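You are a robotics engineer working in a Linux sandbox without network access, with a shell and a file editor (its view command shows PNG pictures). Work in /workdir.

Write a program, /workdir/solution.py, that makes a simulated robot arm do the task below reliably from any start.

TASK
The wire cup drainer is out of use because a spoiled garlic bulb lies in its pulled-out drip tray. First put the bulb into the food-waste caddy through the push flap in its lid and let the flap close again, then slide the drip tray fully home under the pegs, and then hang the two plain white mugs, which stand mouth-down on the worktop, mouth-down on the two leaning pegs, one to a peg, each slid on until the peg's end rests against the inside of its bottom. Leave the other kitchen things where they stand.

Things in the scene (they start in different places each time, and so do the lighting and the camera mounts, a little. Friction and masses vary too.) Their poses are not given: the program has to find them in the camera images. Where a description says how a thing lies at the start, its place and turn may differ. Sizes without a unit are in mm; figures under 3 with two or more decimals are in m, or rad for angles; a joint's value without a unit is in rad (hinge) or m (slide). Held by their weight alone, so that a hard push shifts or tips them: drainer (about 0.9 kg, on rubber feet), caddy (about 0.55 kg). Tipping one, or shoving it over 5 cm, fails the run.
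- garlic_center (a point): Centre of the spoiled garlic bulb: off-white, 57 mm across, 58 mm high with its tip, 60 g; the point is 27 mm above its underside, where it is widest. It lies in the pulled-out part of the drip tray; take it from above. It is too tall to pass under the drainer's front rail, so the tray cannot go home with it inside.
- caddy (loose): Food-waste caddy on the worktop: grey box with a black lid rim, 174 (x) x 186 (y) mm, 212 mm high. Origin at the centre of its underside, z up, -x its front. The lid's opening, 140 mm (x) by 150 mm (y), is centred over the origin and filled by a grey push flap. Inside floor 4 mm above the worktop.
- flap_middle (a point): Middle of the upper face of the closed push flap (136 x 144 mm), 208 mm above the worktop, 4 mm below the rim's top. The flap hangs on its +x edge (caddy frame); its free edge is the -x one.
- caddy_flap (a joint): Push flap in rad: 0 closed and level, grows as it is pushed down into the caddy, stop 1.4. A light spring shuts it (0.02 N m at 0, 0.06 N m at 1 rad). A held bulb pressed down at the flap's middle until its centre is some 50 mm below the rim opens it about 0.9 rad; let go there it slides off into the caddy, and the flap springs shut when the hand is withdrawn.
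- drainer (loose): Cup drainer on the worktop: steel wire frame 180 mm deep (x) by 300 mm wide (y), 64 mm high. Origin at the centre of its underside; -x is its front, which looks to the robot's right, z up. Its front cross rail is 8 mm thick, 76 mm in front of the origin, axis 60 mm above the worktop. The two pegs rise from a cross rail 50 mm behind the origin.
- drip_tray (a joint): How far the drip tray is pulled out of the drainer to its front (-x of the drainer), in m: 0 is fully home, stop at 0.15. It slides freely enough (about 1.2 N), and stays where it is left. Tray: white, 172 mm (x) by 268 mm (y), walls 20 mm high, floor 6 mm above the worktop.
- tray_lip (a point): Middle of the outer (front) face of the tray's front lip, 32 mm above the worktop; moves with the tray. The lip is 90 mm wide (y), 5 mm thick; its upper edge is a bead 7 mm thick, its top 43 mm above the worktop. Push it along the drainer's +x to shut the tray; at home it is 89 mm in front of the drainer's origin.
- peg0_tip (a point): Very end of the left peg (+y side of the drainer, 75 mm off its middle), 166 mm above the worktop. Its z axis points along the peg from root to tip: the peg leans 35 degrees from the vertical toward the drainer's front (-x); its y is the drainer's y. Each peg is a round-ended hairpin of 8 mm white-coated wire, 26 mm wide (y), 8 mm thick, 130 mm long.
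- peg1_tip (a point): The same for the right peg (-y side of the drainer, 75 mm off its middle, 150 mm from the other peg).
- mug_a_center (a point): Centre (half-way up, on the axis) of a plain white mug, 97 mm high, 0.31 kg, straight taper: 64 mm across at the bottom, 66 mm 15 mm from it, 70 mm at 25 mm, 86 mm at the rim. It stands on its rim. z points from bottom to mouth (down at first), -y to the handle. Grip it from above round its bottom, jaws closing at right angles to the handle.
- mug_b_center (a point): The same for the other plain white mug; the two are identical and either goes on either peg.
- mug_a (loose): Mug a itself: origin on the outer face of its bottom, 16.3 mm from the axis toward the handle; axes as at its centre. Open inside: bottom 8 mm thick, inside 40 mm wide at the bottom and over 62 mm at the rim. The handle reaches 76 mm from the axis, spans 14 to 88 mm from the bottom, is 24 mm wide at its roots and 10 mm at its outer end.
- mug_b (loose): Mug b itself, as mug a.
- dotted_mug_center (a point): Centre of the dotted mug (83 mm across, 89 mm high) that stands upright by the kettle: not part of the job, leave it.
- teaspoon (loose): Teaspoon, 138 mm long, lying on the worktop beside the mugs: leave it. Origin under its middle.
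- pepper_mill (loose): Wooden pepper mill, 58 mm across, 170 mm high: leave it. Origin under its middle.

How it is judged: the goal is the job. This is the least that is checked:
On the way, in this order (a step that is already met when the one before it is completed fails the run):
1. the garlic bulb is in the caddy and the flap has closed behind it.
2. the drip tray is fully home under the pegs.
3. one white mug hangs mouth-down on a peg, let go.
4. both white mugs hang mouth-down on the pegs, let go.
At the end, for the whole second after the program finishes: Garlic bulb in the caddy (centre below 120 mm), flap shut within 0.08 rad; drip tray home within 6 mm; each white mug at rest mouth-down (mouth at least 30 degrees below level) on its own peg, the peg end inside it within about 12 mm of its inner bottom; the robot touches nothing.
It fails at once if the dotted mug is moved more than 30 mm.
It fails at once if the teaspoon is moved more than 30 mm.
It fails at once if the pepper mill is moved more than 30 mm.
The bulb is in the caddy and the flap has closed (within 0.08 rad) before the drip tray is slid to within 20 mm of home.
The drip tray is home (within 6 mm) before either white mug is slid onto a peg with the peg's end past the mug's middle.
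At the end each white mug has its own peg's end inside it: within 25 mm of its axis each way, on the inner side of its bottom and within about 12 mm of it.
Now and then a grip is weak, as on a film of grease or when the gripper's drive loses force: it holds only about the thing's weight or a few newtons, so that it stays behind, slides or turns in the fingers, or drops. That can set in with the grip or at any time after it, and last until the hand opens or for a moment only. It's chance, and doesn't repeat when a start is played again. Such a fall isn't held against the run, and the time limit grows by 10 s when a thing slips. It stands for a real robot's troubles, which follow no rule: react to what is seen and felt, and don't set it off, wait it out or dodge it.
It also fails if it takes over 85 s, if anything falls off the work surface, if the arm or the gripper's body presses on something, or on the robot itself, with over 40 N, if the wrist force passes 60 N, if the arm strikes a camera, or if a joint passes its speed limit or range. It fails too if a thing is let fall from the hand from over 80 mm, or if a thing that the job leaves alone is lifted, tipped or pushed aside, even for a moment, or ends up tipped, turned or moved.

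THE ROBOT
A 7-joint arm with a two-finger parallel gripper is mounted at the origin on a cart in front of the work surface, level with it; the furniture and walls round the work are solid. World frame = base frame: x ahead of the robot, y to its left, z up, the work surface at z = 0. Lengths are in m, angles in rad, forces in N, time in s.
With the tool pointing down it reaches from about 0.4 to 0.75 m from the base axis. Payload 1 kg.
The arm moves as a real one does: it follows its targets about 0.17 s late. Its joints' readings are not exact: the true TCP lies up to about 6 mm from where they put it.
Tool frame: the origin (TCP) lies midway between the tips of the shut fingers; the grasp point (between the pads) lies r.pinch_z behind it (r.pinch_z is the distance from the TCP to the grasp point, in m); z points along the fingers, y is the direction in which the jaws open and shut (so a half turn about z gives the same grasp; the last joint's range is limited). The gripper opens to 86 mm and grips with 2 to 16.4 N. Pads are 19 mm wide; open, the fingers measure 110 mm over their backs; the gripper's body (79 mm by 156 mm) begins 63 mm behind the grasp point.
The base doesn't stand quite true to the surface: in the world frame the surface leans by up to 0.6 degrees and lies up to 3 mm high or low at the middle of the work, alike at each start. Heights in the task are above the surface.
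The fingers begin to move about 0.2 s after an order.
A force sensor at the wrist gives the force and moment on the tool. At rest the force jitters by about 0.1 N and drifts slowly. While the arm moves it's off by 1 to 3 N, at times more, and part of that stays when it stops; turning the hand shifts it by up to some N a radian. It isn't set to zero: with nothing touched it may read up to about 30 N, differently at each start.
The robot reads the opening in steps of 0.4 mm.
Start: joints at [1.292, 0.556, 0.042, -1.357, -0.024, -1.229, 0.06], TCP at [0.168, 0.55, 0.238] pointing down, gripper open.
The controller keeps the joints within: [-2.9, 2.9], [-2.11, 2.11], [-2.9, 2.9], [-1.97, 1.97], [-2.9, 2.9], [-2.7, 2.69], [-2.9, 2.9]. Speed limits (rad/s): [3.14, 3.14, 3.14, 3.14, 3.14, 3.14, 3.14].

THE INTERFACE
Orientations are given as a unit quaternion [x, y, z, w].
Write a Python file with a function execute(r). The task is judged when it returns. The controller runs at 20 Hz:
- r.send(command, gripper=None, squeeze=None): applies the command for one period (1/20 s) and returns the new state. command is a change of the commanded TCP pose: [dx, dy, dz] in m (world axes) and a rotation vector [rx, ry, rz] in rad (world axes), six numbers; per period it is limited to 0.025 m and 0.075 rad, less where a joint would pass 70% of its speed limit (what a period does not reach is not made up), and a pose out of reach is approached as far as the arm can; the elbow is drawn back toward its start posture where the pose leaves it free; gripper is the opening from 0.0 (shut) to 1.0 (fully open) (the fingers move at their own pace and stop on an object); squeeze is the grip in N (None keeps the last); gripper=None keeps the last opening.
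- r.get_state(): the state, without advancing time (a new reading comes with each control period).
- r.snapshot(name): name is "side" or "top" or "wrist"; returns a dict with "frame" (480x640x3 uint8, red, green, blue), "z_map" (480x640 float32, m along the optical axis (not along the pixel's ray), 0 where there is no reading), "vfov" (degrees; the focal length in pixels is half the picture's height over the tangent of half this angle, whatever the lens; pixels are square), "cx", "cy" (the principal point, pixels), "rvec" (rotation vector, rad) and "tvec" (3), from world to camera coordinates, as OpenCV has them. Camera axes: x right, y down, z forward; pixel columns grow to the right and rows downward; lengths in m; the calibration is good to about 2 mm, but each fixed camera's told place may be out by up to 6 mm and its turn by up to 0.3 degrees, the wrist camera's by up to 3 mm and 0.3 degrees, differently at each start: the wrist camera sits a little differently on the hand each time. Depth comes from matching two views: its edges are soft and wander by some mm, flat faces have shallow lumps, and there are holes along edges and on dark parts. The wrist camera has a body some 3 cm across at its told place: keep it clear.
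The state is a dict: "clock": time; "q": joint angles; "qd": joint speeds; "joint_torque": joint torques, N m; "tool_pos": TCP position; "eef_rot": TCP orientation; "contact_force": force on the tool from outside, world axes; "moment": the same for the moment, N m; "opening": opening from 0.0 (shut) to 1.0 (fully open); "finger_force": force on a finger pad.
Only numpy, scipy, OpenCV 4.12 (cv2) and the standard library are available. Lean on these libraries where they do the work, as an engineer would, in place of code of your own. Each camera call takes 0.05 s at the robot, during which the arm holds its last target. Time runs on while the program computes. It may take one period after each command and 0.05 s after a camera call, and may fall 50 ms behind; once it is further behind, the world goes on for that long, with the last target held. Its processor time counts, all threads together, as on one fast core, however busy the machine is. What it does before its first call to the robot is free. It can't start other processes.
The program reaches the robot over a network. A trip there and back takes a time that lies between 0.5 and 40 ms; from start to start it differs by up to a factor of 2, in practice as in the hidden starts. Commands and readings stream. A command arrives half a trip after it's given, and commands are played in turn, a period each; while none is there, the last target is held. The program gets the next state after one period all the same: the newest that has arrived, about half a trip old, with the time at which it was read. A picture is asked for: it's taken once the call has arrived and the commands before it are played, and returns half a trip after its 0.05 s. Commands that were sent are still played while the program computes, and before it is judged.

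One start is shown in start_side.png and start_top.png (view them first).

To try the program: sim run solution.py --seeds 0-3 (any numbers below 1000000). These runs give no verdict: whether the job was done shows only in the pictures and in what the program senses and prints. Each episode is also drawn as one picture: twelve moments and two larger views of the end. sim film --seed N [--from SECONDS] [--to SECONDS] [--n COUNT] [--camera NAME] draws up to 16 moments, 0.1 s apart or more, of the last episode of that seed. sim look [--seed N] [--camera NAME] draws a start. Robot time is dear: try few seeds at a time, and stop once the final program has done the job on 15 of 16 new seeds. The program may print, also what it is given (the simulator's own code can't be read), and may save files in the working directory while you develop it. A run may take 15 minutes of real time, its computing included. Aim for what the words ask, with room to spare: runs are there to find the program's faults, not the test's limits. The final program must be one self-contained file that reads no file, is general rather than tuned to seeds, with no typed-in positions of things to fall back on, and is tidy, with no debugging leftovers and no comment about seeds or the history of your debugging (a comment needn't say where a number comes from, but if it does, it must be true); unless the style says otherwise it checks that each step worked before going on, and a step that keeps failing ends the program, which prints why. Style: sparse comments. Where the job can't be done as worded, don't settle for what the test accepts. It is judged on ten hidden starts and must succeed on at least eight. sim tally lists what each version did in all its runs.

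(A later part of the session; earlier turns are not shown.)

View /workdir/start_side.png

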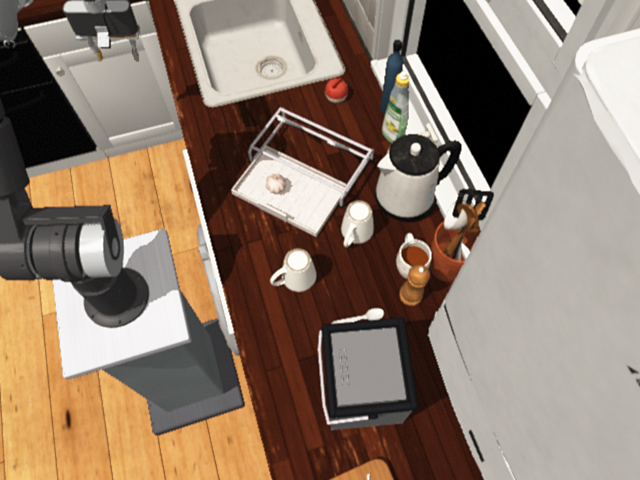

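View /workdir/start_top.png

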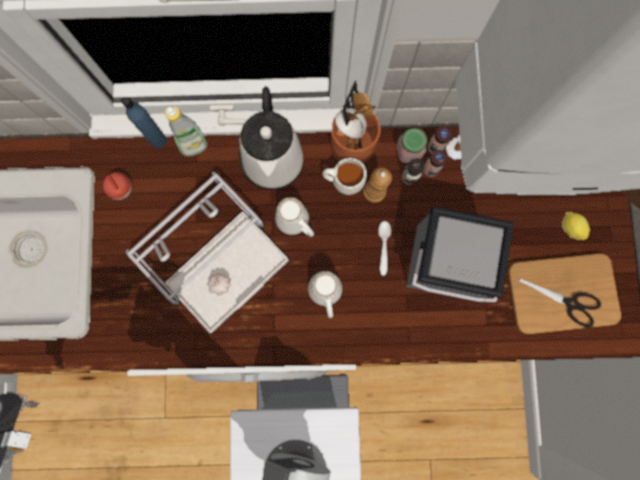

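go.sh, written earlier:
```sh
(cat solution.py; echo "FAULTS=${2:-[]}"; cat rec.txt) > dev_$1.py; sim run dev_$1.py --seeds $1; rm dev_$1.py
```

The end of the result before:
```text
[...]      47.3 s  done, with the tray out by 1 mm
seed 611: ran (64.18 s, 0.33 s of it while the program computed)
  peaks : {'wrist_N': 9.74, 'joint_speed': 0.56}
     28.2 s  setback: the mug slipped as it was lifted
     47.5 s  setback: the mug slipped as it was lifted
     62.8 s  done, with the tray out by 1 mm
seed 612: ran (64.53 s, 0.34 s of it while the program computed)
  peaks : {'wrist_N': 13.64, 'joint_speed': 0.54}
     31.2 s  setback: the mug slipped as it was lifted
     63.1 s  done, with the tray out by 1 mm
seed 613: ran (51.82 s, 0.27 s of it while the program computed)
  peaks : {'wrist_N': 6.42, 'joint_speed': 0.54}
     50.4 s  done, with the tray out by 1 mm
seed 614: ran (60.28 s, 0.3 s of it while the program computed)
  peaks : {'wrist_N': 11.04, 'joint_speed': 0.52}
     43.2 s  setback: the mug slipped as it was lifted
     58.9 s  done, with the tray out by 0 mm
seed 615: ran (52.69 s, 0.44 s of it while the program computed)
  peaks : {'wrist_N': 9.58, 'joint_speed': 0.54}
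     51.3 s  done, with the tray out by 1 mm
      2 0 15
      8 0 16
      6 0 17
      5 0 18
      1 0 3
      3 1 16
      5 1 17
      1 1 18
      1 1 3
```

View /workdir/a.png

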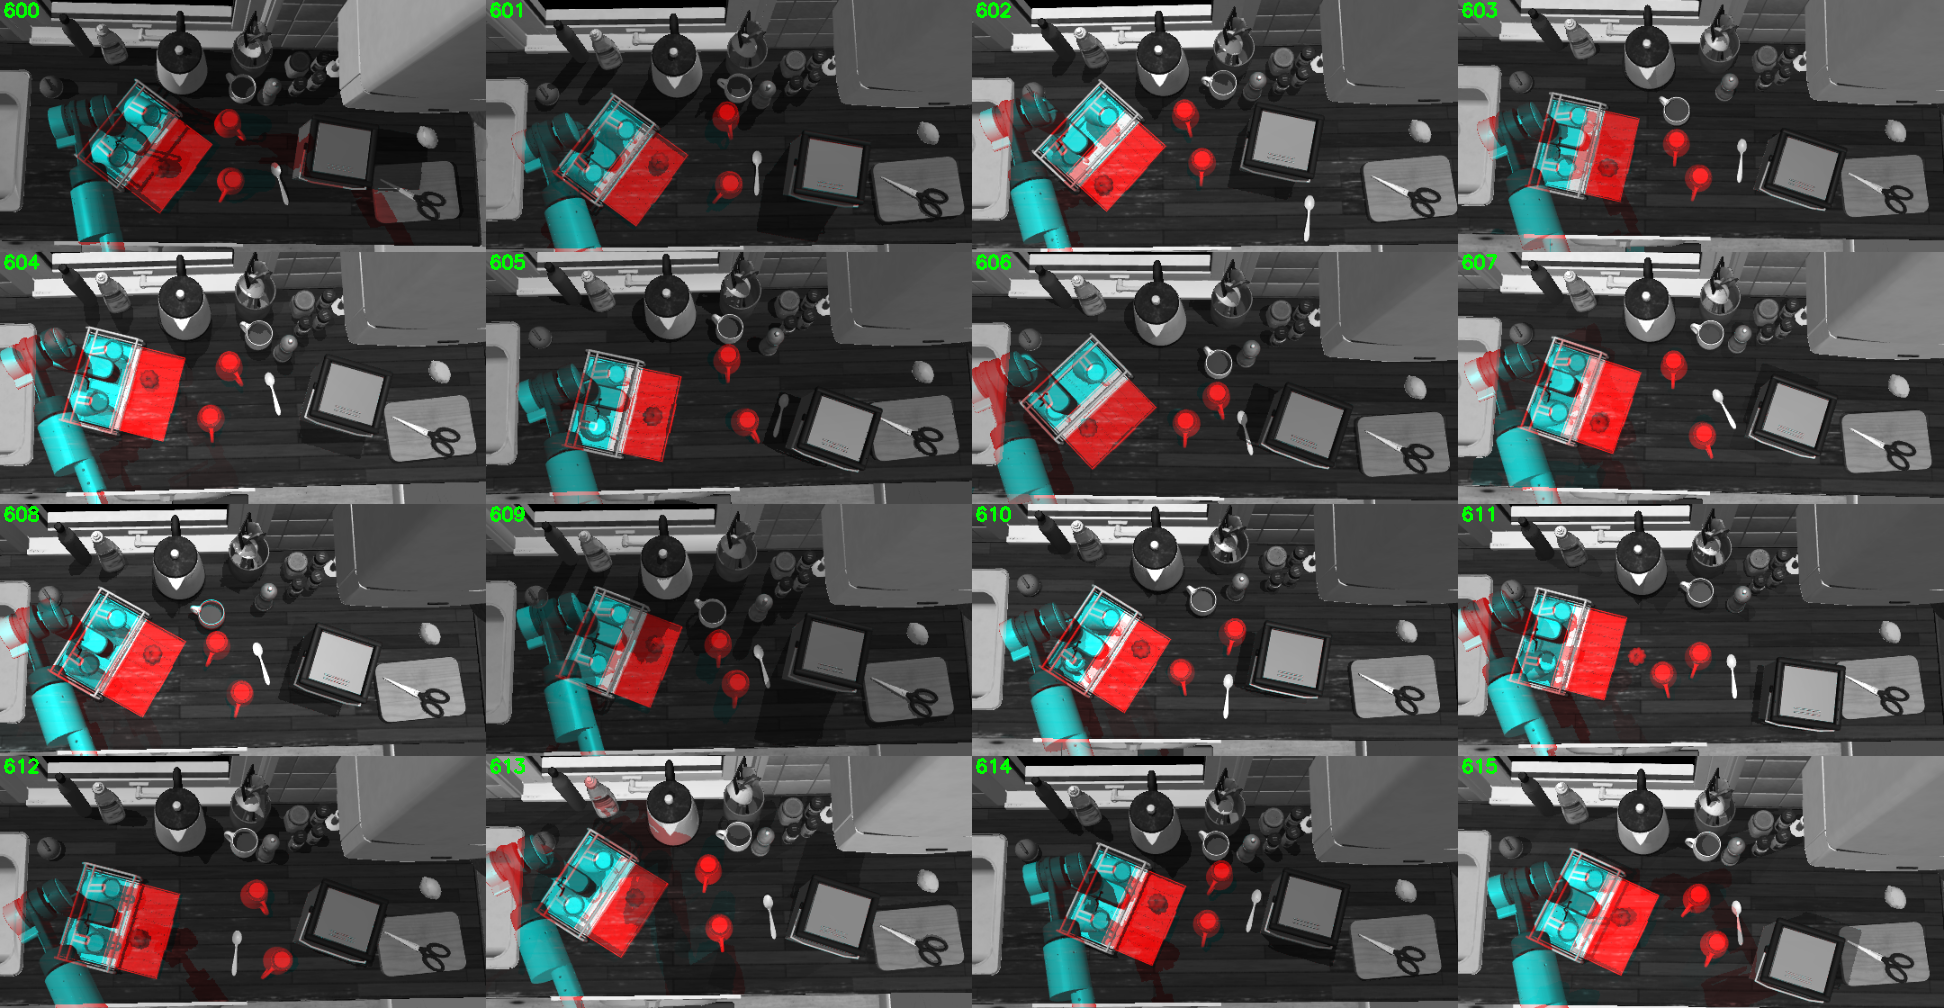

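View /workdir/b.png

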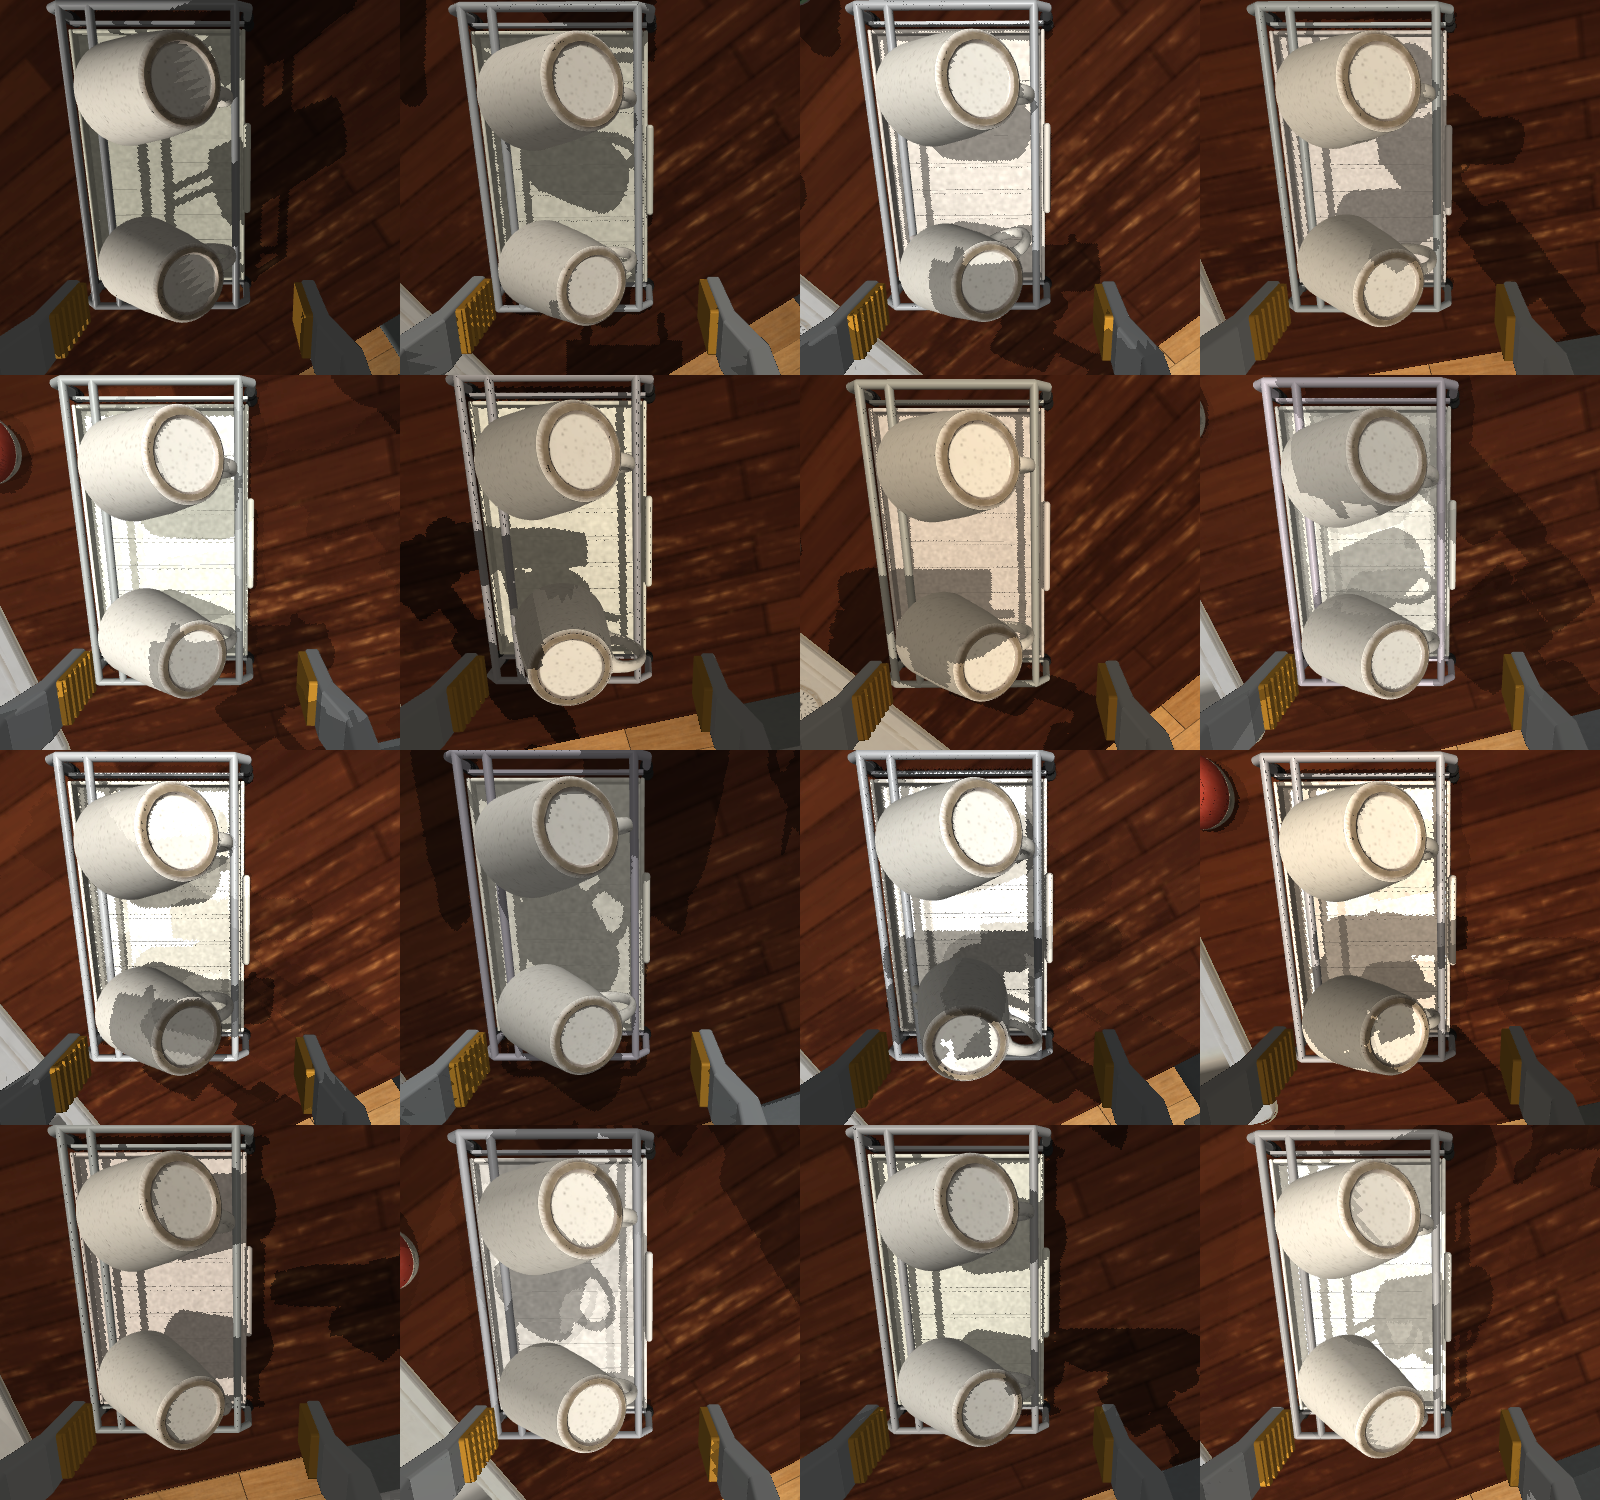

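```bash
cd /workdir; python3 - <<'E'
import cv2,numpy as np
F=dict(l.split()[::2] for l in open('films.txt'));o=[]
for s,(cx,cy),r in(('608',(60+209/.9,70+(613-504)/.9),24),('601',(60+(835-486)/.9,70+165/.9),60),('610',(60+(1203-972)/.9,70+(600-504)/.9),24)):
    im=cv2.imread(F[s]);x,y=int(cx),int(cy);a=im[y-r:y+r,x-r:x+r];b=im[y-r:y+r,600+x-r:600+x+r]
    ga,gb=[cv2.cvtColor(v,6).astype('f4') for v in(a,b)]
    print(s,cv2.findTransformECC(ga,gb,np.eye(2,3,dtype='f4'),cv2.MOTION_EUCLIDEAN)[1].round(3))
    o.append(np.vstack([cv2.resize(v,(400,400),interpolation=0) for v in(a,b)]))
cv2.imwrite('a.png',np.hstack(o))
E
sim film --seed 608 --from 27 --to 31.5 --n 16 --camera wrist | awk '{print $2}' | xargs -I{} cp {} b.png
```

View /workdir/a.png

View /workdir/b.png

```text
608 [[ 1.     0.03  -0.893]
 [-0.03   1.    -0.369]]
601 [[ 1.     0.004 -0.316]
 [-0.004  1.     0.85 ]]
610 [[ 1.     0.    -0.   ]
 [-0.     1.     0.001]]
```

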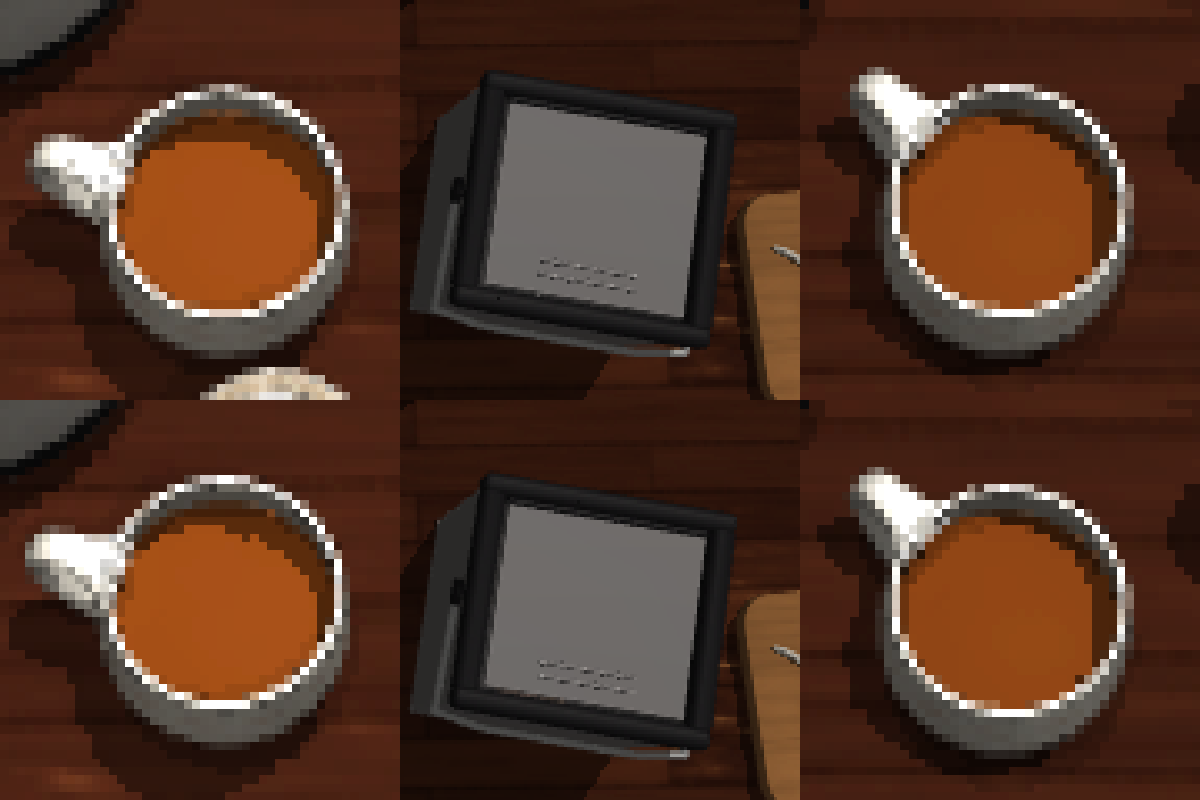

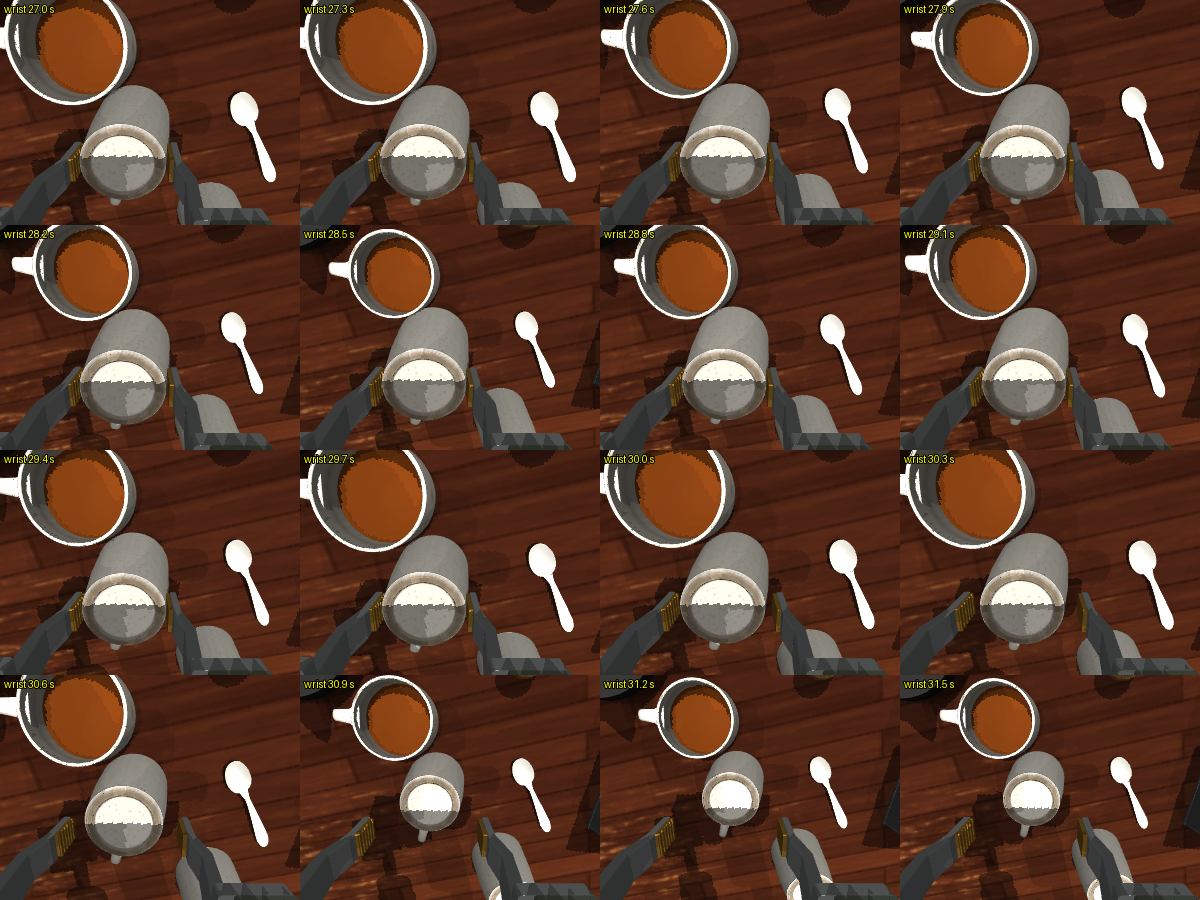

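```bash
cd /workdir; md5sum solution.py; grep -n "open(\|pickle\|seed\b" solution.py; sim tally | tail -8; rm -rf data old __pycache__ v1.py v2.py v[0-9].py v.py t[0-9].py o[123] ed.py probe*.py sh.py lg.py u.py go.sh rec.txt looks*.txt films.txt [fg][12].txt a.png b.png; ls
```

```text
f3d6d76c616da97a55fbdf53abf6ea0f  solution.py
427:        seed = few[cKDTree(few).query_ball_point(few, 0.022, return_length=True).argmax()]
428:        near = np.linalg.norm((points - seed)[:, :2], axis=1) < 0.045
430:        fit = least_squares(lambda c: np.linalg.norm(dome - c, axis=1) - BULB_RADIUS, np.r_[seed[:2], 0.028],
version 19, dev_202.py: 1 runs, on seeds 202; peak wrist force 2 N, highest fall 0 mm, largest shift of a thing to be left alone 1 mm
version 20, probe.py: 13 runs, on seeds 307-308,310,316,323,329-330,334-335,344-346,401; peak wrist force 1 N, highest fall 0 mm, largest shift of a thing to be left alone 1 mm
version 21, dev_202,346,308,310,329,330.py: 6 runs, on seeds 202,308,310,329-330,346; peak wrist force 10 N, highest fall 70 mm, largest shift of a thing to be left alone 1 mm
version 22, solution.py: 8 runs, on seeds 400-407; peak wrist force 10 N, highest fall 70 mm, largest shift of a thing to be left alone 1 mm
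version 23, solution.py: 17 runs, on seeds 401,500-515; peak wrist force 18 N, highest fall 77 mm, largest shift of a thing to be left alone 1 mm
version 24, dev_501.py: 1 runs, on seeds 501; peak wrist force 2 N, highest fall 0 mm, largest shift of a thing to be left alone 0 mm
version 25, dev_501,512,302,324.py: 4 runs, on seeds 302,324,501,512; peak wrist force 19 N, highest fall 83 mm, largest shift of a thing to be left alone 1 mm
version 26, solution.py as it stands: 16 runs, on seeds 600-615; peak wrist force 14 N, highest fall 91 mm, largest shift of a thing to be left alone 3 mm
dev.py
pics
solution.py
start_side.png
start_top.png
```

```bash
cd /workdir; ls -la; sim tally; sim --help
```

```bash
cd /workdir; sed -n 1,700p solution.py
```

```bash
cd /workdir; sed -n 700,1050p solution.py
```

```bash
cd /workdir; sed -n 1050,1400p solution.py; tail -60 dev.py
```

```text
total 1056
drwxr-xr-x  3 agent agent   4096 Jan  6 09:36 .
drwxr-xr-x 23 root  root    4096 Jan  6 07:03 ..
-rw-r--r--  1 agent agent  54593 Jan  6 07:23 dev.py
drwxr-xr-x  2 agent agent  12288 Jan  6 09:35 pics
-rw-r--r--  1 agent agent  62773 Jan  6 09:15 solution.py
-rw-r--r--  1 agent agent 465607 Jan  1  1970 start_side.png
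-rw-r--r--  1 agent agent 467243 Jan  1  1970 start_top.png
versions 1-14: 24 runs
version 15, dev_11.py: 1 runs, on seeds 11; peak wrist force 7 N, highest fall 137 mm, largest shift of a thing to be left alone 1 mm
version 16, solution.py: 10 runs, on seeds 100-109; peak wrist force 14 N, highest fall 76 mm, largest shift of a thing to be left alone 1 mm
version 17, dev_104,105,108,109.py: 4 runs, on seeds 104-105,108-109; peak wrist force 14 N, highest fall 75 mm, largest shift of a thing to be left alone 1 mm
version 18, solution.py: 8 runs, on seeds 200-207; peak wrist force 12 N, highest fall 94 mm, largest shift of a thing to be left alone 1 mm
version 19, dev_202.py: 1 runs, on seeds 202; peak wrist force 2 N, highest fall 0 mm, largest shift of a thing to be left alone 1 mm
version 20, probe.py: 13 runs, on seeds 307-308,310,316,323,329-330,334-335,344-346,401; peak wrist force 1 N, highest fall 0 mm, largest shift of a thing to be left alone 1 mm
version 21, dev_202,346,308,310,329,330.py: 6 runs, on seeds 202,308,310,329-330,346; peak wrist force 10 N, highest fall 70 mm, largest shift of a thing to be left alone 1 mm
version 22, solution.py: 8 runs, on seeds 400-407; peak wrist force 10 N, highest fall 70 mm, largest shift of a thing to be left alone 1 mm
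version 23, solution.py: 17 runs, on seeds 401,500-515; peak wrist force 18 N, highest fall 77 mm, largest shift of a thing to be left alone 1 mm
version 24, dev_501.py: 1 runs, on seeds 501; peak wrist force 2 N, highest fall 0 mm, largest shift of a thing to be left alone 0 mm
version 25, dev_501,512,302,324.py: 4 runs, on seeds 302,324,501,512; peak wrist force 19 N, highest fall 83 mm, largest shift of a thing to be left alone 1 mm
version 26, solution.py as it stands: 16 runs, on seeds 600-615; peak wrist force 14 N, highest fall 91 mm, largest shift of a thing to be left alone 3 mm
usage: sim [-h] {run,look,film,tally} ...

positional arguments:
  {run,look,film,tally}

options:
  -h, --help            show this help message and exit
```

```text
"""Bin the garlic bulb, shut the drip tray and hang the two white mugs on the pegs.

Heights are measured from the worktop. A hand pose is the vector
[x, y, height, yaw, tilt about x, tilt about y]; no tilt means pointing down.
"""
from collections import namedtuple
from itertools import product

import cv2
import numpy as np
from scipy import ndimage
from scipy.optimize import least_squares
from scipy.spatial import cKDTree
from scipy.spatial.transform import Rotation

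cv2.setNumThreads(1)

DT = 0.05
UP = np.array([0.0, 0.0, 1.0])
FLIP = np.diag([1.0, -1.0, -1.0])
JAW = 0.086
FULL_GRIP = 16.4

Q_START = np.array([1.292, 0.556, 0.042, -1.357, -0.024, -1.229, 0.06])
Q_LIMIT = np.array([2.9, 2.11, 2.9, 1.97, 2.9, 2.69, 2.9])
AXES = np.array([[0, 0, 1], [0, 1, 0], [0, 0, 1], [0, -1, 0], [0, 0, 1], [0, -1, 0], [0, 0, 1.0]])
LINKS = np.array([[0, 0.0943, 0.2822], [0, 0, 0.4531], [0, -0.0725, 0], [0, 0, 0.3519],
                  [0, -0.0459, 0], [0, 0, 0.3092], [0, 0, 0]])
# Centres and half sizes in the tool frame: fingers, body, camera, wrist, wrist joint.
HAND_BOXES = np.array([[[0, 0, -0.037], [0.010, 0.055, 0.037]],
                       [[0, 0, -0.112], [0.040, 0.078, 0.038]],
                       [[0.070, 0.012, -0.152], [0.027, 0.030, 0.022]],
                       [[0, 0, -0.200], [0.040, 0.040, 0.050]],
                       [[0, 0, -0.310], [0.055, 0.075, 0.060]]])

BULB_RADIUS, BULB_CENTRE = 0.026, 0.027
CADDY_HALF, CADDY_RIM = np.array([0.087, 0.093]), 0.212
TRAY_HALF, LIP_HOME = np.array([0.086, 0.134]), -0.089
MUG_HEIGHT, MUG_FLOOR, MUG_RECESS, MUG_GRIP_DEPTH = 0.097, 0.008, 0.003, 0.023
HANG_LEANS = (31, 26, 21, 17)
PEG_LEAN = np.radians(35)
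PEG_AXIS = np.array([-np.sin(PEG_LEAN), 0, np.cos(PEG_LEAN)])
PEG_ROOTS = np.array([[0.05, 0.075, 0.06], [0.05, -0.075, 0.06]])
PEG_TIPS = PEG_ROOTS + 0.13 * PEG_AXIS
WIRES = np.array([[[x, -0.146, 0.06], [x, 0.146, 0.06]] for x in (-0.076, 0.05, 0.076)]
                 + [[[-0.076, y, 0.06], [0.076, y, 0.06]] for y in (-0.146, 0.146)]
                 + [[root + [0, y, 0], root + [0, y, 0] + 0.124 * PEG_AXIS]
                    for root in PEG_ROOTS for y in (-0.009, 0.009)])

# bottom: centre of the outer bottom face; axis: from the mouth to the bottom.
Mug = namedtuple("Mug", "bottom axis handle")


class Setback(Exception):
    """A step did not work."""


# ---------------------------------------------------------------- geometry

def unit(v):
    return v / np.linalg.norm(v)


def wrap(angle):
    return (angle + np.pi) % (2 * np.pi) - np.pi


def turn(rotvec):
    return cv2.Rodrigues(np.asarray(rotvec, float))[0]


def heading(angle):
    return np.array([np.cos(angle), np.sin(angle), 0.0])


def bearing(v):
    return np.arctan2(v[1], v[0])


def swing(a, b):
    """Rotation vector of the shortest turn from unit vector a to unit vector b."""
    normal = np.array([a[1] * b[2] - a[2] * b[1], a[2] * b[0] - a[0] * b[2], a[0] * b[1] - a[1] * b[0]])
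    sine = np.linalg.norm(normal)
    return normal * np.arctan2(sine, a @ b) / max(sine, 1e-12)


def attitude(pose):
    return turn([pose[4], pose[5], 0]) @ turn(pose[3] * UP) @ FLIP


def make_pose(position, rotation):
    tilt = swing(UP, -rotation[:, 2])
    yaw = bearing(turn(-tilt) @ rotation[:, 0])
    return np.r_[position, bearing(position) + wrap(yaw - bearing(position)), tilt[:2]]


def down_pose(position, yaw, lean=np.zeros(3)):
    """Pointing down, but with the wrist leaning along the level vector `lean` (rad)."""
    return make_pose(position, turn([-lean[1], lean[0], 0]) @ turn(yaw * UP) @ FLIP)


def shifted(pose, offset):
    return np.r_[pose[:3] + offset, pose[3:]]


def at_height(pose, height):
    return np.r_[pose[:2], height, pose[3:]]


def backed(pose, distance):
    return shifted(pose, -distance * attitude(pose)[:, 2])


def to_local(frame, points):
    """frame is [x, y, height, yaw] of a thing that stands on the worktop."""
    return (points - frame[:3]) @ turn(frame[3] * UP)


def to_world(frame, points):
    return np.asarray(points) @ turn(frame[3] * UP).T + frame[:3]


def about_axis(points, origin, axis):
    """Distances of points along an axis and from it."""
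    along = (points - origin) @ axis
    return along, np.linalg.norm(points - origin - along[..., None] * axis, axis=-1)


def thinned(points, count):
    return points[::len(points) // count + 1]


def sampled(path, count):
    path = np.array(path)
    lengths = np.r_[0, np.cumsum(np.linalg.norm(np.diff(path, axis=0) * [1, 1, 1, 0.1, 0.2, 0.2], axis=1) + 1e-9)]
    return np.array([np.interp(np.linspace(0, lengths[-1], count + 1)[1:], lengths, column) for column in path.T]).T


def in_tool(mug, position, rotation):
    return Mug((mug.bottom - position) @ rotation, mug.axis @ rotation, mug.handle @ rotation)


def holding_pose(held, mug):
    """The hand pose that puts a mug, given in the tool frame, where `mug` is."""
    inside, outside = (np.c_[m.handle, np.cross(m.axis, m.handle), m.axis] for m in (held, mug))
    rotation = outside @ inside.T
    return make_pose(mug.bottom - rotation @ held.bottom, rotation)


def body_distance(points, bottom, axis):
    """Signed distance of points from a mug's body, taken as solid."""
    along, off = about_axis(points, bottom, axis)
    wall = off - np.interp(-along, [0, 0.015, 0.025, MUG_HEIGHT], [0.032, 0.033, 0.035, 0.043])
    end = np.maximum(along, -along - MUG_HEIGHT)
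    return np.hypot(np.maximum(wall, 0), np.maximum(end, 0)) + np.minimum(np.maximum(wall, end), 0)


def mug_distance(points, mug):
    ear = np.linalg.norm(points - (mug.bottom + 0.05 * (mug.handle - mug.axis)), axis=1) - 0.03
    return np.minimum(body_distance(points, mug.bottom, mug.axis), ear)


def forward(q):
    """TCP positions, orientations and Jacobians for a batch of joint vectors."""
    rotation, position = np.tile(np.eye(3), (len(q), 1, 1)), np.zeros((len(q), 3))
    origins, axes = [], []
    for angle, axis, link in zip(q.T, AXES, LINKS):
        origins.append(position)
        axes.append(rotation @ axis)
        rotation = rotation @ Rotation.from_rotvec(angle[:, None] * axis).as_matrix()
        position = position + rotation @ link
    axes, arms = np.stack(axes, 1), position[:, None] - np.stack(origins, 1)
    jacobian = np.concatenate([np.cross(axes, arms), axes], 2).transpose(0, 2, 1)
    return position, rotation * [-1, -1, 1], jacobian


def joint_margins(poses):
    """How far (rad) each pose keeps the arm from its joint limits and from full stretch."""
    goal = np.array([attitude(pose) for pose in poses])
    q = np.tile(Q_START, (len(poses), 1))
    q[:, 0] = np.arctan2(poses[:, 1], poses[:, 0])
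    q[:, 6] = q[:, 0] - poses[:, 3]
    for _ in range(10):
        position, rotation, jac = forward(q)
        error = np.c_[poses[:, :3] - position,
                      Rotation.from_matrix(goal @ rotation.transpose(0, 2, 1)).as_rotvec()]
        jac_t = jac.transpose(0, 2, 1)
        step = jac_t @ np.linalg.solve(jac @ jac_t + 1e-4 * np.eye(6), error[..., None])
        q += np.clip(step[..., 0], -0.4, 0.4)
    margin = np.minimum((Q_LIMIT - abs(q)).min(1), -q[:, 3] - 0.3)
    return np.where(abs(error).max(1) < 0.002, margin, -1.0)


def clearance(pose, obstacles, held=None):
    local = (obstacles - pose[:3]) @ attitude(pose)
    local = local[(abs(local[:, 0]) < 0.13) & (abs(local[:, 1]) < 0.12) & (local[:, 2] < 0.13)]
    if not len(local):
        return 0.04
    excess = abs(local[:, None] - HAND_BOXES[:, 0]) - HAND_BOXES[:, 1]
    gap = (np.linalg.norm(np.maximum(excess, 0), axis=2) + np.minimum(excess.max(2), 0)).min()
    return min(gap, mug_distance(local, held).min()) if held else gap


def choose(options, obstacles, what, held=None):
    """The best of the options (dislike, poses, ...), given joint limits and obstacles."""
    options = sorted(options, key=lambda option: option[0])
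    size = max(1, 48 // len(options[0][1])) if options else 1
    best, best_cost = None, 40.0
    for first in range(0, len(options), size):
        batch = [option for option in options[first:first + size] if option[0] < best_cost]
        if not batch:
            break
        margins = joint_margins(np.concatenate([option[1] for option in batch]))
        for option, margin in zip(batch, margins.reshape(len(batch), -1).min(1)):
            cost = option[0] + 40 * max(0, 0.09 - margin) + 40 * (margin < 0.005)
            if cost < best_cost:
                gaps = np.array([clearance(pose, obstacles, held) for pose in option[1]])
                squeezes = 100 * np.maximum(0.028 - gaps, 0) + 1000 * np.maximum(0.012 - gaps, 0)
                cost += squeezes.max() + squeezes.mean()
            if cost < best_cost:
                best, best_cost = option, cost
    if best is None:
        raise Setback(f"no free and reachable way to {what}")
    return best


# ---------------------------------------------------------------- vision

class View:
    """A snapshot as a point cloud with heights above the worktop plane."""

    def __init__(self, shot, plane):
        depth = shot["z_map"]
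        focal = 240 / np.tan(np.radians(shot["vfov"]) / 2)
        rows, cols = np.indices(depth.shape, np.float32)
        rotation = turn(np.ravel(shot["rvec"]))
        self.eye = -rotation.T @ np.ravel(shot["tvec"])
        rays = cv2.merge([(cols - np.float32(shot["cx"])) * depth / np.float32(focal),
                          (rows - np.float32(shot["cy"])) * depth / np.float32(focal), depth])
        self.xyz = cv2.transform(rays, np.c_[rotation.T, self.eye])
        self.height = self.xyz[..., 2]
        self.valid = depth > 0
        kernel = np.ones((3, 3), np.uint8)
        jump = cv2.dilate(depth, kernel) - cv2.erode(np.where(self.valid, depth, np.float32(9)), kernel)
        self.solid = self.valid & (jump < 14 * depth / focal)
        hsv = cv2.cvtColor(shot["frame"], cv2.COLOR_RGB2HSV)
        self.saturation = hsv[..., 1]
        self.white = np.minimum.reduce(cv2.split(shot["frame"]))
        self.pale = self.saturation < 85
        self.plane = np.zeros(3)
        if plane is None:
            self.level()
        else:
            self.subtract(plane)

    def subtract(self, plane):
        self.height -= self.xyz[..., 0] * plane[0] + self.xyz[..., 1] * plane[1] + plane[2]
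        self.plane = self.plane + plane

    def level(self):
        """Take the heights from the worktop as this view shows it."""
        flat = self.solid & (abs(self.height) < 0.025)
        wood = flat & (self.saturation >= min(110, np.median(self.saturation[flat])))
        points = thinned(self.xyz[wood], 4000).astype(float)
        design, keep = np.c_[points[:, :2], np.ones(len(points))], slice(None)
        for limit in (0.008, 0.005, 0.004):
            plane = np.linalg.lstsq(design[keep], points[keep, 2], rcond=None)[0]
            keep = abs(design @ plane - points[:, 2]) < limit
        self.subtract(plane)

    def bright(self):
        """Small things that are paler than their surroundings, whatever the haze or shade."""
        return self.pale & (cv2.morphologyEx(self.white, cv2.MORPH_TOPHAT, np.ones((51, 51), np.uint8)) > 50)

    def band(self, low, high):
        return self.valid & (self.height > low) & (self.height < high)

    def points(self, low, high):
        return self.xyz[self.band(low, high) & self.solid].astype(float)

    def blobs(self, mask, close=3, open_=3):
        mask = mask.astype(np.uint8)
        for operation, size in ((cv2.MORPH_CLOSE, close), (cv2.MORPH_OPEN, open_)):
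            mask = cv2.morphologyEx(mask, operation, cv2.getStructuringElement(cv2.MORPH_ELLIPSE, (size, size)))
        labels = ndimage.label(mask)[0]
        for index, box in enumerate(ndimage.find_objects(labels), 1):
            rows, cols = np.nonzero((labels[box] == index) & self.valid[box])
            if len(rows) > 30:
                yield rows + box[0].start, cols + box[1].start


def rectangle(points):
    """Centre, sides (short, long) and direction of the short side of the box round points."""
    centre, sides, angle = cv2.minAreaRect(np.float32(points[:, :2]) * 1000)
    angle = np.radians(angle) + (np.pi / 2 if sides[0] > sides[1] else 0)
    return np.array(centre) / 1000, np.sort(sides) / 1000, angle


def spot_drainer(views):
    """The drainer's rough frame, from the pulled-out tray: a bright oblong with a dark surround."""
    cell, corner, shape = 0.005, np.array([0.1, -0.8]), (170, 320)
    maps = []
    for view in views:
        low = view.band(-0.015, 0.08) & (view.xyz[..., 0] > 0.25)
        index = np.round((view.xyz[low][:, :2] - corner) / cell).astype(int)
        inside = ((index >= 0) & (index < shape)).all(1)
        maps.append(np.zeros(shape, np.float32))
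        np.maximum.at(maps[-1], tuple(index[inside].T), np.clip(view.white[low][inside], 1, 190) / np.float32(190))
    seen = np.sum(np.array(maps) > 0, axis=0)
    white = np.float32(np.sum(maps, axis=0) / np.maximum(seen, 1))
    not_dark = np.where(seen > 0, white, np.float32(0.7))
    offsets = np.dstack([*np.mgrid[-42:43, -42:43] * cell, np.zeros((85, 85))])

    def match(yaw):
        beyond = (abs(offsets @ turn(yaw * UP))[..., :2] - TRAY_HALF).max(2)
        tray, surround = np.float32(beyond < 0), np.float32((beyond > 0.004) & (beyond < 0.035))
        scores = cv2.filter2D(white, -1, tray / tray.sum()) - cv2.filter2D(not_dark, -1, surround / surround.sum())
        best = np.unravel_index(scores.argmax(), shape)
        return scores[best], yaw, corner + cell * np.array(best)

    rough = max(match(yaw) for yaw in np.radians(np.arange(0, 180, 10)))[1]
    score, yaw, centre = max(match(rough + change) for change in np.radians(np.arange(-6, 7, 2)))
    if score < 0.3:
        raise Setback("the drip tray is not in sight")
    return np.r_[centre + 0.125 * heading(yaw)[:2], 0, yaw]


def spot_caddy(top):
    found = []
    for blob in top.blobs(top.band(CADDY_RIM - 0.018, CADDY_RIM + 0.015), 5, 9):
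        centre, size, angle = rectangle(top.xyz[blob])
        misfit = abs(size - 2 * CADDY_HALF).sum() + np.linalg.norm(top.xyz[blob].mean(0)[:2] - centre)
        if misfit < 0.09:
            found.append((misfit, np.r_[centre, 0, wrap(4 * angle) / 4]))
    if not found:
        raise Setback("the caddy is not in sight")
    return min(found, key=lambda f: f[0])[1]


def spot_mugs(top):
    """The bottoms of the two most mug-like pale discs at a mug's height."""
    reachable = np.hypot(top.xyz[..., 0], top.xyz[..., 1]) < 0.8
    mask = top.band(0.072, 0.118) & top.bright() & reachable & (top.xyz[..., 0] > 0.25)
    found = []
    for blob in top.blobs(mask, 5, 15):
        points = top.xyz[blob].astype(float)
        centre, size, _ = rectangle(points)
        misfit = abs(size - 0.066).sum() + 2 * abs(np.percentile(points[:, 2], 85) - MUG_HEIGHT)
        if misfit < 0.075:
            found.append((misfit, np.r_[centre, MUG_HEIGHT]))
    return [bottom for _, bottom in sorted(found, key=lambda f: f[0])[:2]]
< truncated lines 352-380 >
...ints - view.eye
    points += 0.003 * rays / np.linalg.norm(rays, axis=1, keepdims=True)

    def distances(frame):
        return wire_distance(to_local(frame, points))

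    starts = [guess + np.r_[slide * heading(guess[3]), 0] for slide in np.arange(-reach, reach + 1e-6, 0.005)]
    frame = min(starts, key=lambda start: np.minimum(distances(start), 0.012).sum())
    for scale in (0.008, 0.002):
        frame = least_squares(lambda f: np.r_[distances(f), (f - guess) * [0.3, 0.3, 1, 0.05]], frame,
                              loss="cauchy", f_scale=scale, x_scale=[1, 1, 1, 8], max_nfev=12).x
    return frame if (distances(frame) < 0.004).sum() > max(120, 0.4 * len(points)) else None


def tray_pull(view, drainer):
    local = to_local(drainer, view.points(0.036, 0.05))
    x = local[(abs(local[:, 1]) < 0.04) & (local[:, 0] < -0.078) & (local[:, 0] > -0.25), 0]
    if len(x) < 40:
        return None
    counts, edges = np.histogram(x, np.arange(-0.25, -0.07, 0.002))
    peak = edges[np.convolve(counts, np.ones(3), "same").argmax()] + 0.001
    return LIP_HOME - (np.median(x[abs(x - peak) < 0.006]) - 0.0025)


def off_drainer(points, drainer, pull, margin):
    """Which points belong neither to the drainer's wires nor to the tray's lip."""
    local = to_local(drainer, points)
    lip = (abs(local - [LIP_HOME - pull, 0, 0]) < [0.01, 0.052, 0.048]).all(1)
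    return ~lip & (wire_distance(local) > margin)


def find_bulb(view, drainer, pull, accept):
    """Centre of the most bulb-like dome whose centre passes `accept`; wires may hide part of it."""
    mask = view.band(0.03, 0.07) & view.solid & (view.saturation < 110)
    points, colours = view.xyz[mask].astype(float), view.saturation[mask]
    # One point to each 2 mm square, so that counts measure area from any distance.
    keep = np.unique(np.round(points[:, :2] / 0.002) @ [1, 10000], return_index=True)[1]
    keep = keep[off_drainer(points[keep], drainer, pull, 0.008)]
    tall = thinned(view.points(0.078, min(0.225, view.eye[2] - 0.16)), 4000)
    tall = tall[off_drainer(tall, drainer, pull, 0.03)]
    if len(tall):
        keep = keep[np.isinf(cKDTree(tall[:, :2]).query(points[keep, :2], distance_upper_bound=0.012)[0])]
    points, colours, found = points[keep], colours[keep], []
    for _ in range(5):
        if len(points) < 100:
            break
        few = thinned(points, 500)
        seed = few[cKDTree(few).query_ball_point(few, 0.022, return_length=True).argmax()]
        near = np.linalg.norm((points - seed)[:, :2], axis=1) < 0.045
        dome = points[near]
        fit = least_squares(lambda c: np.linalg.norm(dome - c, axis=1) - BULB_RADIUS, np.r_[seed[:2], 0.028],
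                            bounds=([-np.inf, -np.inf, 0.022], [np.inf, np.inf, 0.035]),
                            loss="cauchy", f_scale=0.003, max_nfev=15)
        on = abs(fit.fun) < 0.005
        if on.sum() > 110 and on.sum() > 0.7 * (fit.fun < 0.012).sum():
            colour = np.median(colours[near][on])
            if colour < 90 and rectangle(dome[on])[1][0] > 0.025 and accept(fit.x):
                found.append((on.sum() - 3 * colour, fit.x + 0.0025 * UP))
        points, colours = points[~near], colours[~near]
    return max(found, key=lambda f: f[0])[1] if found else None


def fit_caddy(view, guess):
    local = to_local(guess, view.points(CADDY_RIM - 0.01, CADDY_RIM + 0.008))
    local = local[(abs(local[:, :2]) < CADDY_HALF + 0.03).all(1)]
    if len(local) < 2000:
        return guess
    side = np.sign(to_local(guess, view.eye)[0])
    (_, left), (far, right) = np.percentile(local[:, :2] * [side, 1], [0.4, 99.6], axis=0)
    offset = np.array([side * (far + 0.001 - CADDY_HALF[0]), (left + right) / 2, 0])
    if abs(right - left - 2 * CADDY_HALF[1]) > 0.014 or abs(offset).max() > 0.022:
        return guess
    return np.r_[to_world(guess, offset), guess[3]]


def lid_is_flat(view, caddy):
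    """Whether the flap is shut, with nothing lying on it."""
    points = view.points(0.0, CADDY_RIM + 0.05)
    heights = points[(abs(to_local(caddy, points)[:, :2]) < 0.05).all(1), 2] - (CADDY_RIM - 0.004)
    if len(heights) < 500:
        return False
    low, middle, high = np.percentile(heights, [8, 50, 95])
    return high - low < 0.007 and abs(middle) < 0.008


def fit_mug(points, guess, reach=0.025):
    """A mug's pose from the flat disc of its bottom; None if there is no such disc near the guess."""
    near = thinned(points[np.linalg.norm(points - guess.bottom, axis=1) < 0.033 + reach], 2500)
    if len(near) < 100:
        return None
    a, b, c = near[np.random.default_rng(0).integers(len(near), size=(3, 120))]
    normals = np.cross(b - a, c - a)
    normals /= np.linalg.norm(normals, axis=1, keepdims=True) + 1e-12
    inliers = abs(near @ normals.T - (a * normals).sum(1)) < 0.002
    disc = near[inliers[:, (inliers.sum(0) * (abs(normals @ guess.axis) > 0.7)).argmax()]]
    for _ in range(3):
        if len(disc) < 80:
            return None
        middle = disc.mean(0)
        near = thinned(points[np.linalg.norm(points - middle, axis=1) < 0.045], 2500)
        basis = np.linalg.svd(disc - middle, full_matrices=False)[2]
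        axis = basis[2] * np.sign(basis[2] @ guess.axis)
        along, off = about_axis(near, middle, axis)
        disc = near[(abs(along) < 0.002) & (off < 0.039)]
    centre, radius = cv2.minEnclosingCircle(np.float32((disc - middle) @ basis[:2].T) * 1000)
    if not 25 < radius < 38 or np.ptp((disc - middle) @ basis[1]) < 0.04:
        return None
    bottom = middle + np.array(centre) @ basis[:2] / 1000 + MUG_RECESS * axis
    return Mug(bottom, axis, find_handle(points, bottom, axis, guess.handle))


def find_handle(points, bottom, axis, default):
    """The direction in which a narrow ridge stands out from the mug's wall."""
    first = unit(default - (default @ axis) * axis)
    angles = np.radians(np.arange(-180, 180, 3))
    outward = np.outer(np.cos(angles), first) + np.outer(np.sin(angles), np.cross(axis, first))
    along, off = about_axis(points, bottom, axis)
    near = (off > 0.040 - 0.11 * along) & (off < 0.076) & (along < -0.008) & (along > -0.06)
    ear, off = thinned(points[near], 1200) - bottom, thinned(off[near], 1200)
    ahead, aside = ear @ outward.T > 0, abs(ear @ np.cross(axis, outward).T)
    rings = ((off[:, None] - 0.04) // 0.003 == np.arange(12)).T.astype(float)
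    ridge, flank = (rings @ (ahead & strip) for strip in (aside < 0.005, (aside > 0.017) & (aside < 0.028)))
    score = np.minimum(ridge, 4).sum(0) - np.minimum(flank, 4).sum(0) + ridge.sum(0) / (len(ear) + 1)
    return outward[score.argmax()] if score.max() > 10 else first


def fit_body(points, starts):
    """The mug whose body best explains the points, from starts (middle, axis); None if none does."""
    points = thinned(points, 300)
    best, best_share = None, 0.55
    for start in starts if len(points) > 80 else ():
        def pose(x):
            return x[:3] + MUG_HEIGHT / 2 * unit(x[3:]), unit(x[3:])

        x = np.r_[start]
        for scale in (0.008, 0.002):
            x = least_squares(lambda v: np.r_[body_distance(points, *pose(v)), 0.1 * (v[3:] @ v[3:] - 1)], x,
                              loss="cauchy", f_scale=scale, x_scale=[1, 1, 1, 20, 20, 20], max_nfev=8).x
        share = np.mean(np.exp(-(body_distance(points, *pose(x)) / 0.003) ** 2))
        if share > best_share:
            best, best_share = pose(x), share
    return best


def find_mug(points, eye):
    """A mug in any pose in the thickest cluster of the points."""
    if len(points) < 200:
        return None
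    few = thinned(points, 800)
    middle = few[cKDTree(few).query_ball_point(few, 0.045, return_length=True).argmax()]
    for _ in range(2):
        cluster = points[np.linalg.norm(points - middle, axis=1) < 0.075]
        middle = cluster.mean(0)
    if np.sqrt(np.linalg.eigvalsh(np.cov(cluster.T))[1]) < 0.01:
        return None
    middle = middle + 0.03 * unit(middle - eye)
    level = [heading(a) for a in np.arange(8) * np.pi / 4]
    axes = [UP, *level, *(unit(axis + UP) for axis in level[::2])]
    body = fit_body(cluster, [(middle, axis) for axis in axes])
    if body is None:
        return None
    mug = Mug(*body, find_handle(points, *body, heading(bearing(body[1]) + np.pi / 2)))
    return (mug.axis[2] > 0.7 and fit_mug(points, mug, 0.012)) or mug


def standing(mug):
    return mug.axis[2] > 0.99 and abs(mug.bottom[2] - MUG_HEIGHT) < 0.008


def upright(mug):
    return Mug(mug.bottom, UP, heading(bearing(mug.handle)))


def ring(half, count):
    side = np.linspace(-1, 1, count)
    return np.array([(a, b) for a in side for b in side if max(abs(a), abs(b)) == 1]) * half


def caddy_outline(caddy):
    return to_world(caddy, [(x, y, z) for x, y in ring(CADDY_HALF, 15) for z in np.arange(CADDY_RIM, 0.03, -0.02)])


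def tray_outline(drainer, pull):
    walls = [(x - pull, y, 0.02) for x, y in ring(TRAY_HALF, 21)]
    return to_world(drainer, walls + [(LIP_HOME - pull, y, 0.042) for y in np.linspace(-0.045, 0.045, 7)])


def clutter(top):
    """Points on everything tall, filled down to the worktop, and on flat pale things."""
    points = top.points(0.035, 1.0)
    points = points[(points[:, 0] > 0.27) & (points[:, 0] < 0.95) & (abs(points[:, 1]) < 0.75)]
    cell = 0.008
    index = np.round((points[:, :2] + [0, 0.8]) / cell).astype(int)
    tops = np.zeros((130, 205))
    np.maximum.at(tops, tuple(index.T), np.minimum(points[:, 2], 0.7))
    lowest = ndimage.minimum_filter(tops, 3)
    columns = [np.c_[np.argwhere(tops > 0) * cell - [0, 0.8], tops[tops > 0]]]
    for level in np.arange(0.04, 0.7, 0.02):
        wall = np.argwhere((tops > level) & (lowest < level)) * cell - [0, 0.8]
        columns.append(np.c_[wall, np.full(len(wall), level)])
    flat = top.xyz[top.band(-0.005, 0.035) & (top.bright() | (top.white > 165)) & (top.xyz[..., 0] > 0.3)]
    flat = np.unique(np.round(flat[:, :2] / cell), axis=0) * cell
    return np.concatenate([*columns, np.c_[flat, np.full(len(flat), 0.01)]])


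def mug_outline(mug):
    side = np.cross(mug.axis, mug.handle)
    rings = [(np.cos(a) * mug.handle + np.sin(a) * side) * (0.032 + 0.11 * depth) - depth * mug.axis
             for depth in (0, 0.03, 0.06, MUG_HEIGHT) for a in np.arange(0, 6.28, 0.45)]
    ear = [out * mug.handle - depth * mug.axis for out, depth in ((0.05, 0.015), (0.07, 0.025), (0.076, 0.05))]
    return mug.bottom + np.array(rings + ear + [np.zeros(3)])


# ---------------------------------------------------------------- motion

class Arm:
    def __init__(self, robot):
        self.robot = robot
        self.state = robot.get_state()
        self.force_zero = np.array(self.state["contact_force"])
        self.plane = np.zeros(3)
        position, rotation, _ = forward(Q_START[None])
        self.sent = position[0], rotation[0]
        self.target = make_pose(*self.sent)
        self.opening = 1.0

    def lift_of(self, position):
        return (self.plane @ [position[0], position[1], 1]) * UP

    @property
    def position(self):
        return self.state["tool_pos"] - self.lift_of(self.state["tool_pos"])

    @property
    def rotation(self):
        return Rotation.from_quat(self.state["eef_rot"]).as_matrix()

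    @property
    def width(self):
        return self.state["opening"] * JAW

    @property
    def force(self):
        return self.state["contact_force"] - self.force_zero

    def holds(self, least):
        return self.opening == 0 and self.width > least

    def weak(self):
        return self.state["finger_force"] < 0.5 * FULL_GRIP

    def step(self, pose):
        position, rotation = pose[:3] + self.lift_of(pose), attitude(pose)
        change = np.r_[position - self.sent[0], Rotation.from_matrix(rotation @ self.sent[1].T).as_rotvec()]
        self.state = self.robot.send(change, self.opening, FULL_GRIP)
        self.sent, self.target = (position, rotation), pose

    def wait(self, seconds):
        for _ in range(round(seconds / DT)):
            self.step(self.target)

    def settle(self):
        for _ in range(12):
            self.step(self.target)
            still = abs(self.state["qd"]).max() < 0.04
            miss = np.linalg.norm(self.position - self.target[:3])
            twist = Rotation.from_matrix(self.rotation @ self.sent[1].T).magnitude()
            if still and miss < 0.003 and twist < 0.03:
                return
        if still and (miss > 0.008 or twist > 0.03):
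            # The controller has dropped part of the motion, so order the rest again.
            goal = self.target
            self.sent = np.array(self.state["tool_pos"]), self.rotation
            self.target = make_pose(self.position, self.rotation)
            self.target[3] = goal[3] + wrap(self.target[3] - goal[3])
            self.move(goal, speed=0.1, spin=0.6, settle=False)
            self.wait(0.3)

    def halt(self):
        """Take back the part of the command that the arm has not yet carried out."""
        goal = np.r_[self.position, self.target[3:]]
        steps = int(np.linalg.norm(goal - self.target) / 0.015) + 1
        for pose in np.linspace(self.target, goal, steps + 1)[1:]:
            self.step(pose)

    def move(self, *poses, speed=0.42, spin=1.4, ease=0.3, touch=None, stop=None, settle=True):
        """Go through the poses with rounded corners; False if a knock, `touch` or `stop` ended the move."""
        path = np.array([self.target, *poses])
        legs = np.diff(path, axis=0)
        last_joint = np.diff(np.arctan2(path[:, 1], path[:, 0]) - path[:, 3])
        durations = np.max([np.linalg.norm(legs[:, :3], axis=1) / speed,
                            np.linalg.norm(legs[:, 3:], axis=1) / spin, abs(last_joint) / 1.7], axis=0)
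        times = np.r_[0, np.cumsum(durations + 1e-6)]
        window = np.hanning(round(ease / DT) + 3)[1:-1]
        ticks = np.arange(1 - len(window), np.ceil(times[-1] / DT) + len(window)) * DT
        samples = np.array([np.convolve(np.interp(ticks, times, column), window / window.sum(), "valid")
                            for column in path.T]).T[1:]
        rest = self.force
        for pose in [*samples, *[path[-1]] * (3 * settle)]:
            self.step(pose)
            knocked = np.linalg.norm(self.force - rest) > 16 and np.linalg.norm(self.force) > np.linalg.norm(rest)
            if knocked or (touch and touch()):
                self.halt()
                return False
            if stop and stop():
                return False
        if settle:
            self.settle()
        return True

    def go(self, *poses, **style):
        if not self.move(*poses, **style):
            raise Setback("the hand ran into something")

    def feel(self, direction, limit):
        """A test for being pushed back against `direction` by `limit` more than now."""
        rest = self.force
        return lambda: (rest - self.force) @ direction > limit

    def grip(self, opening):
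        self.opening = opening
```

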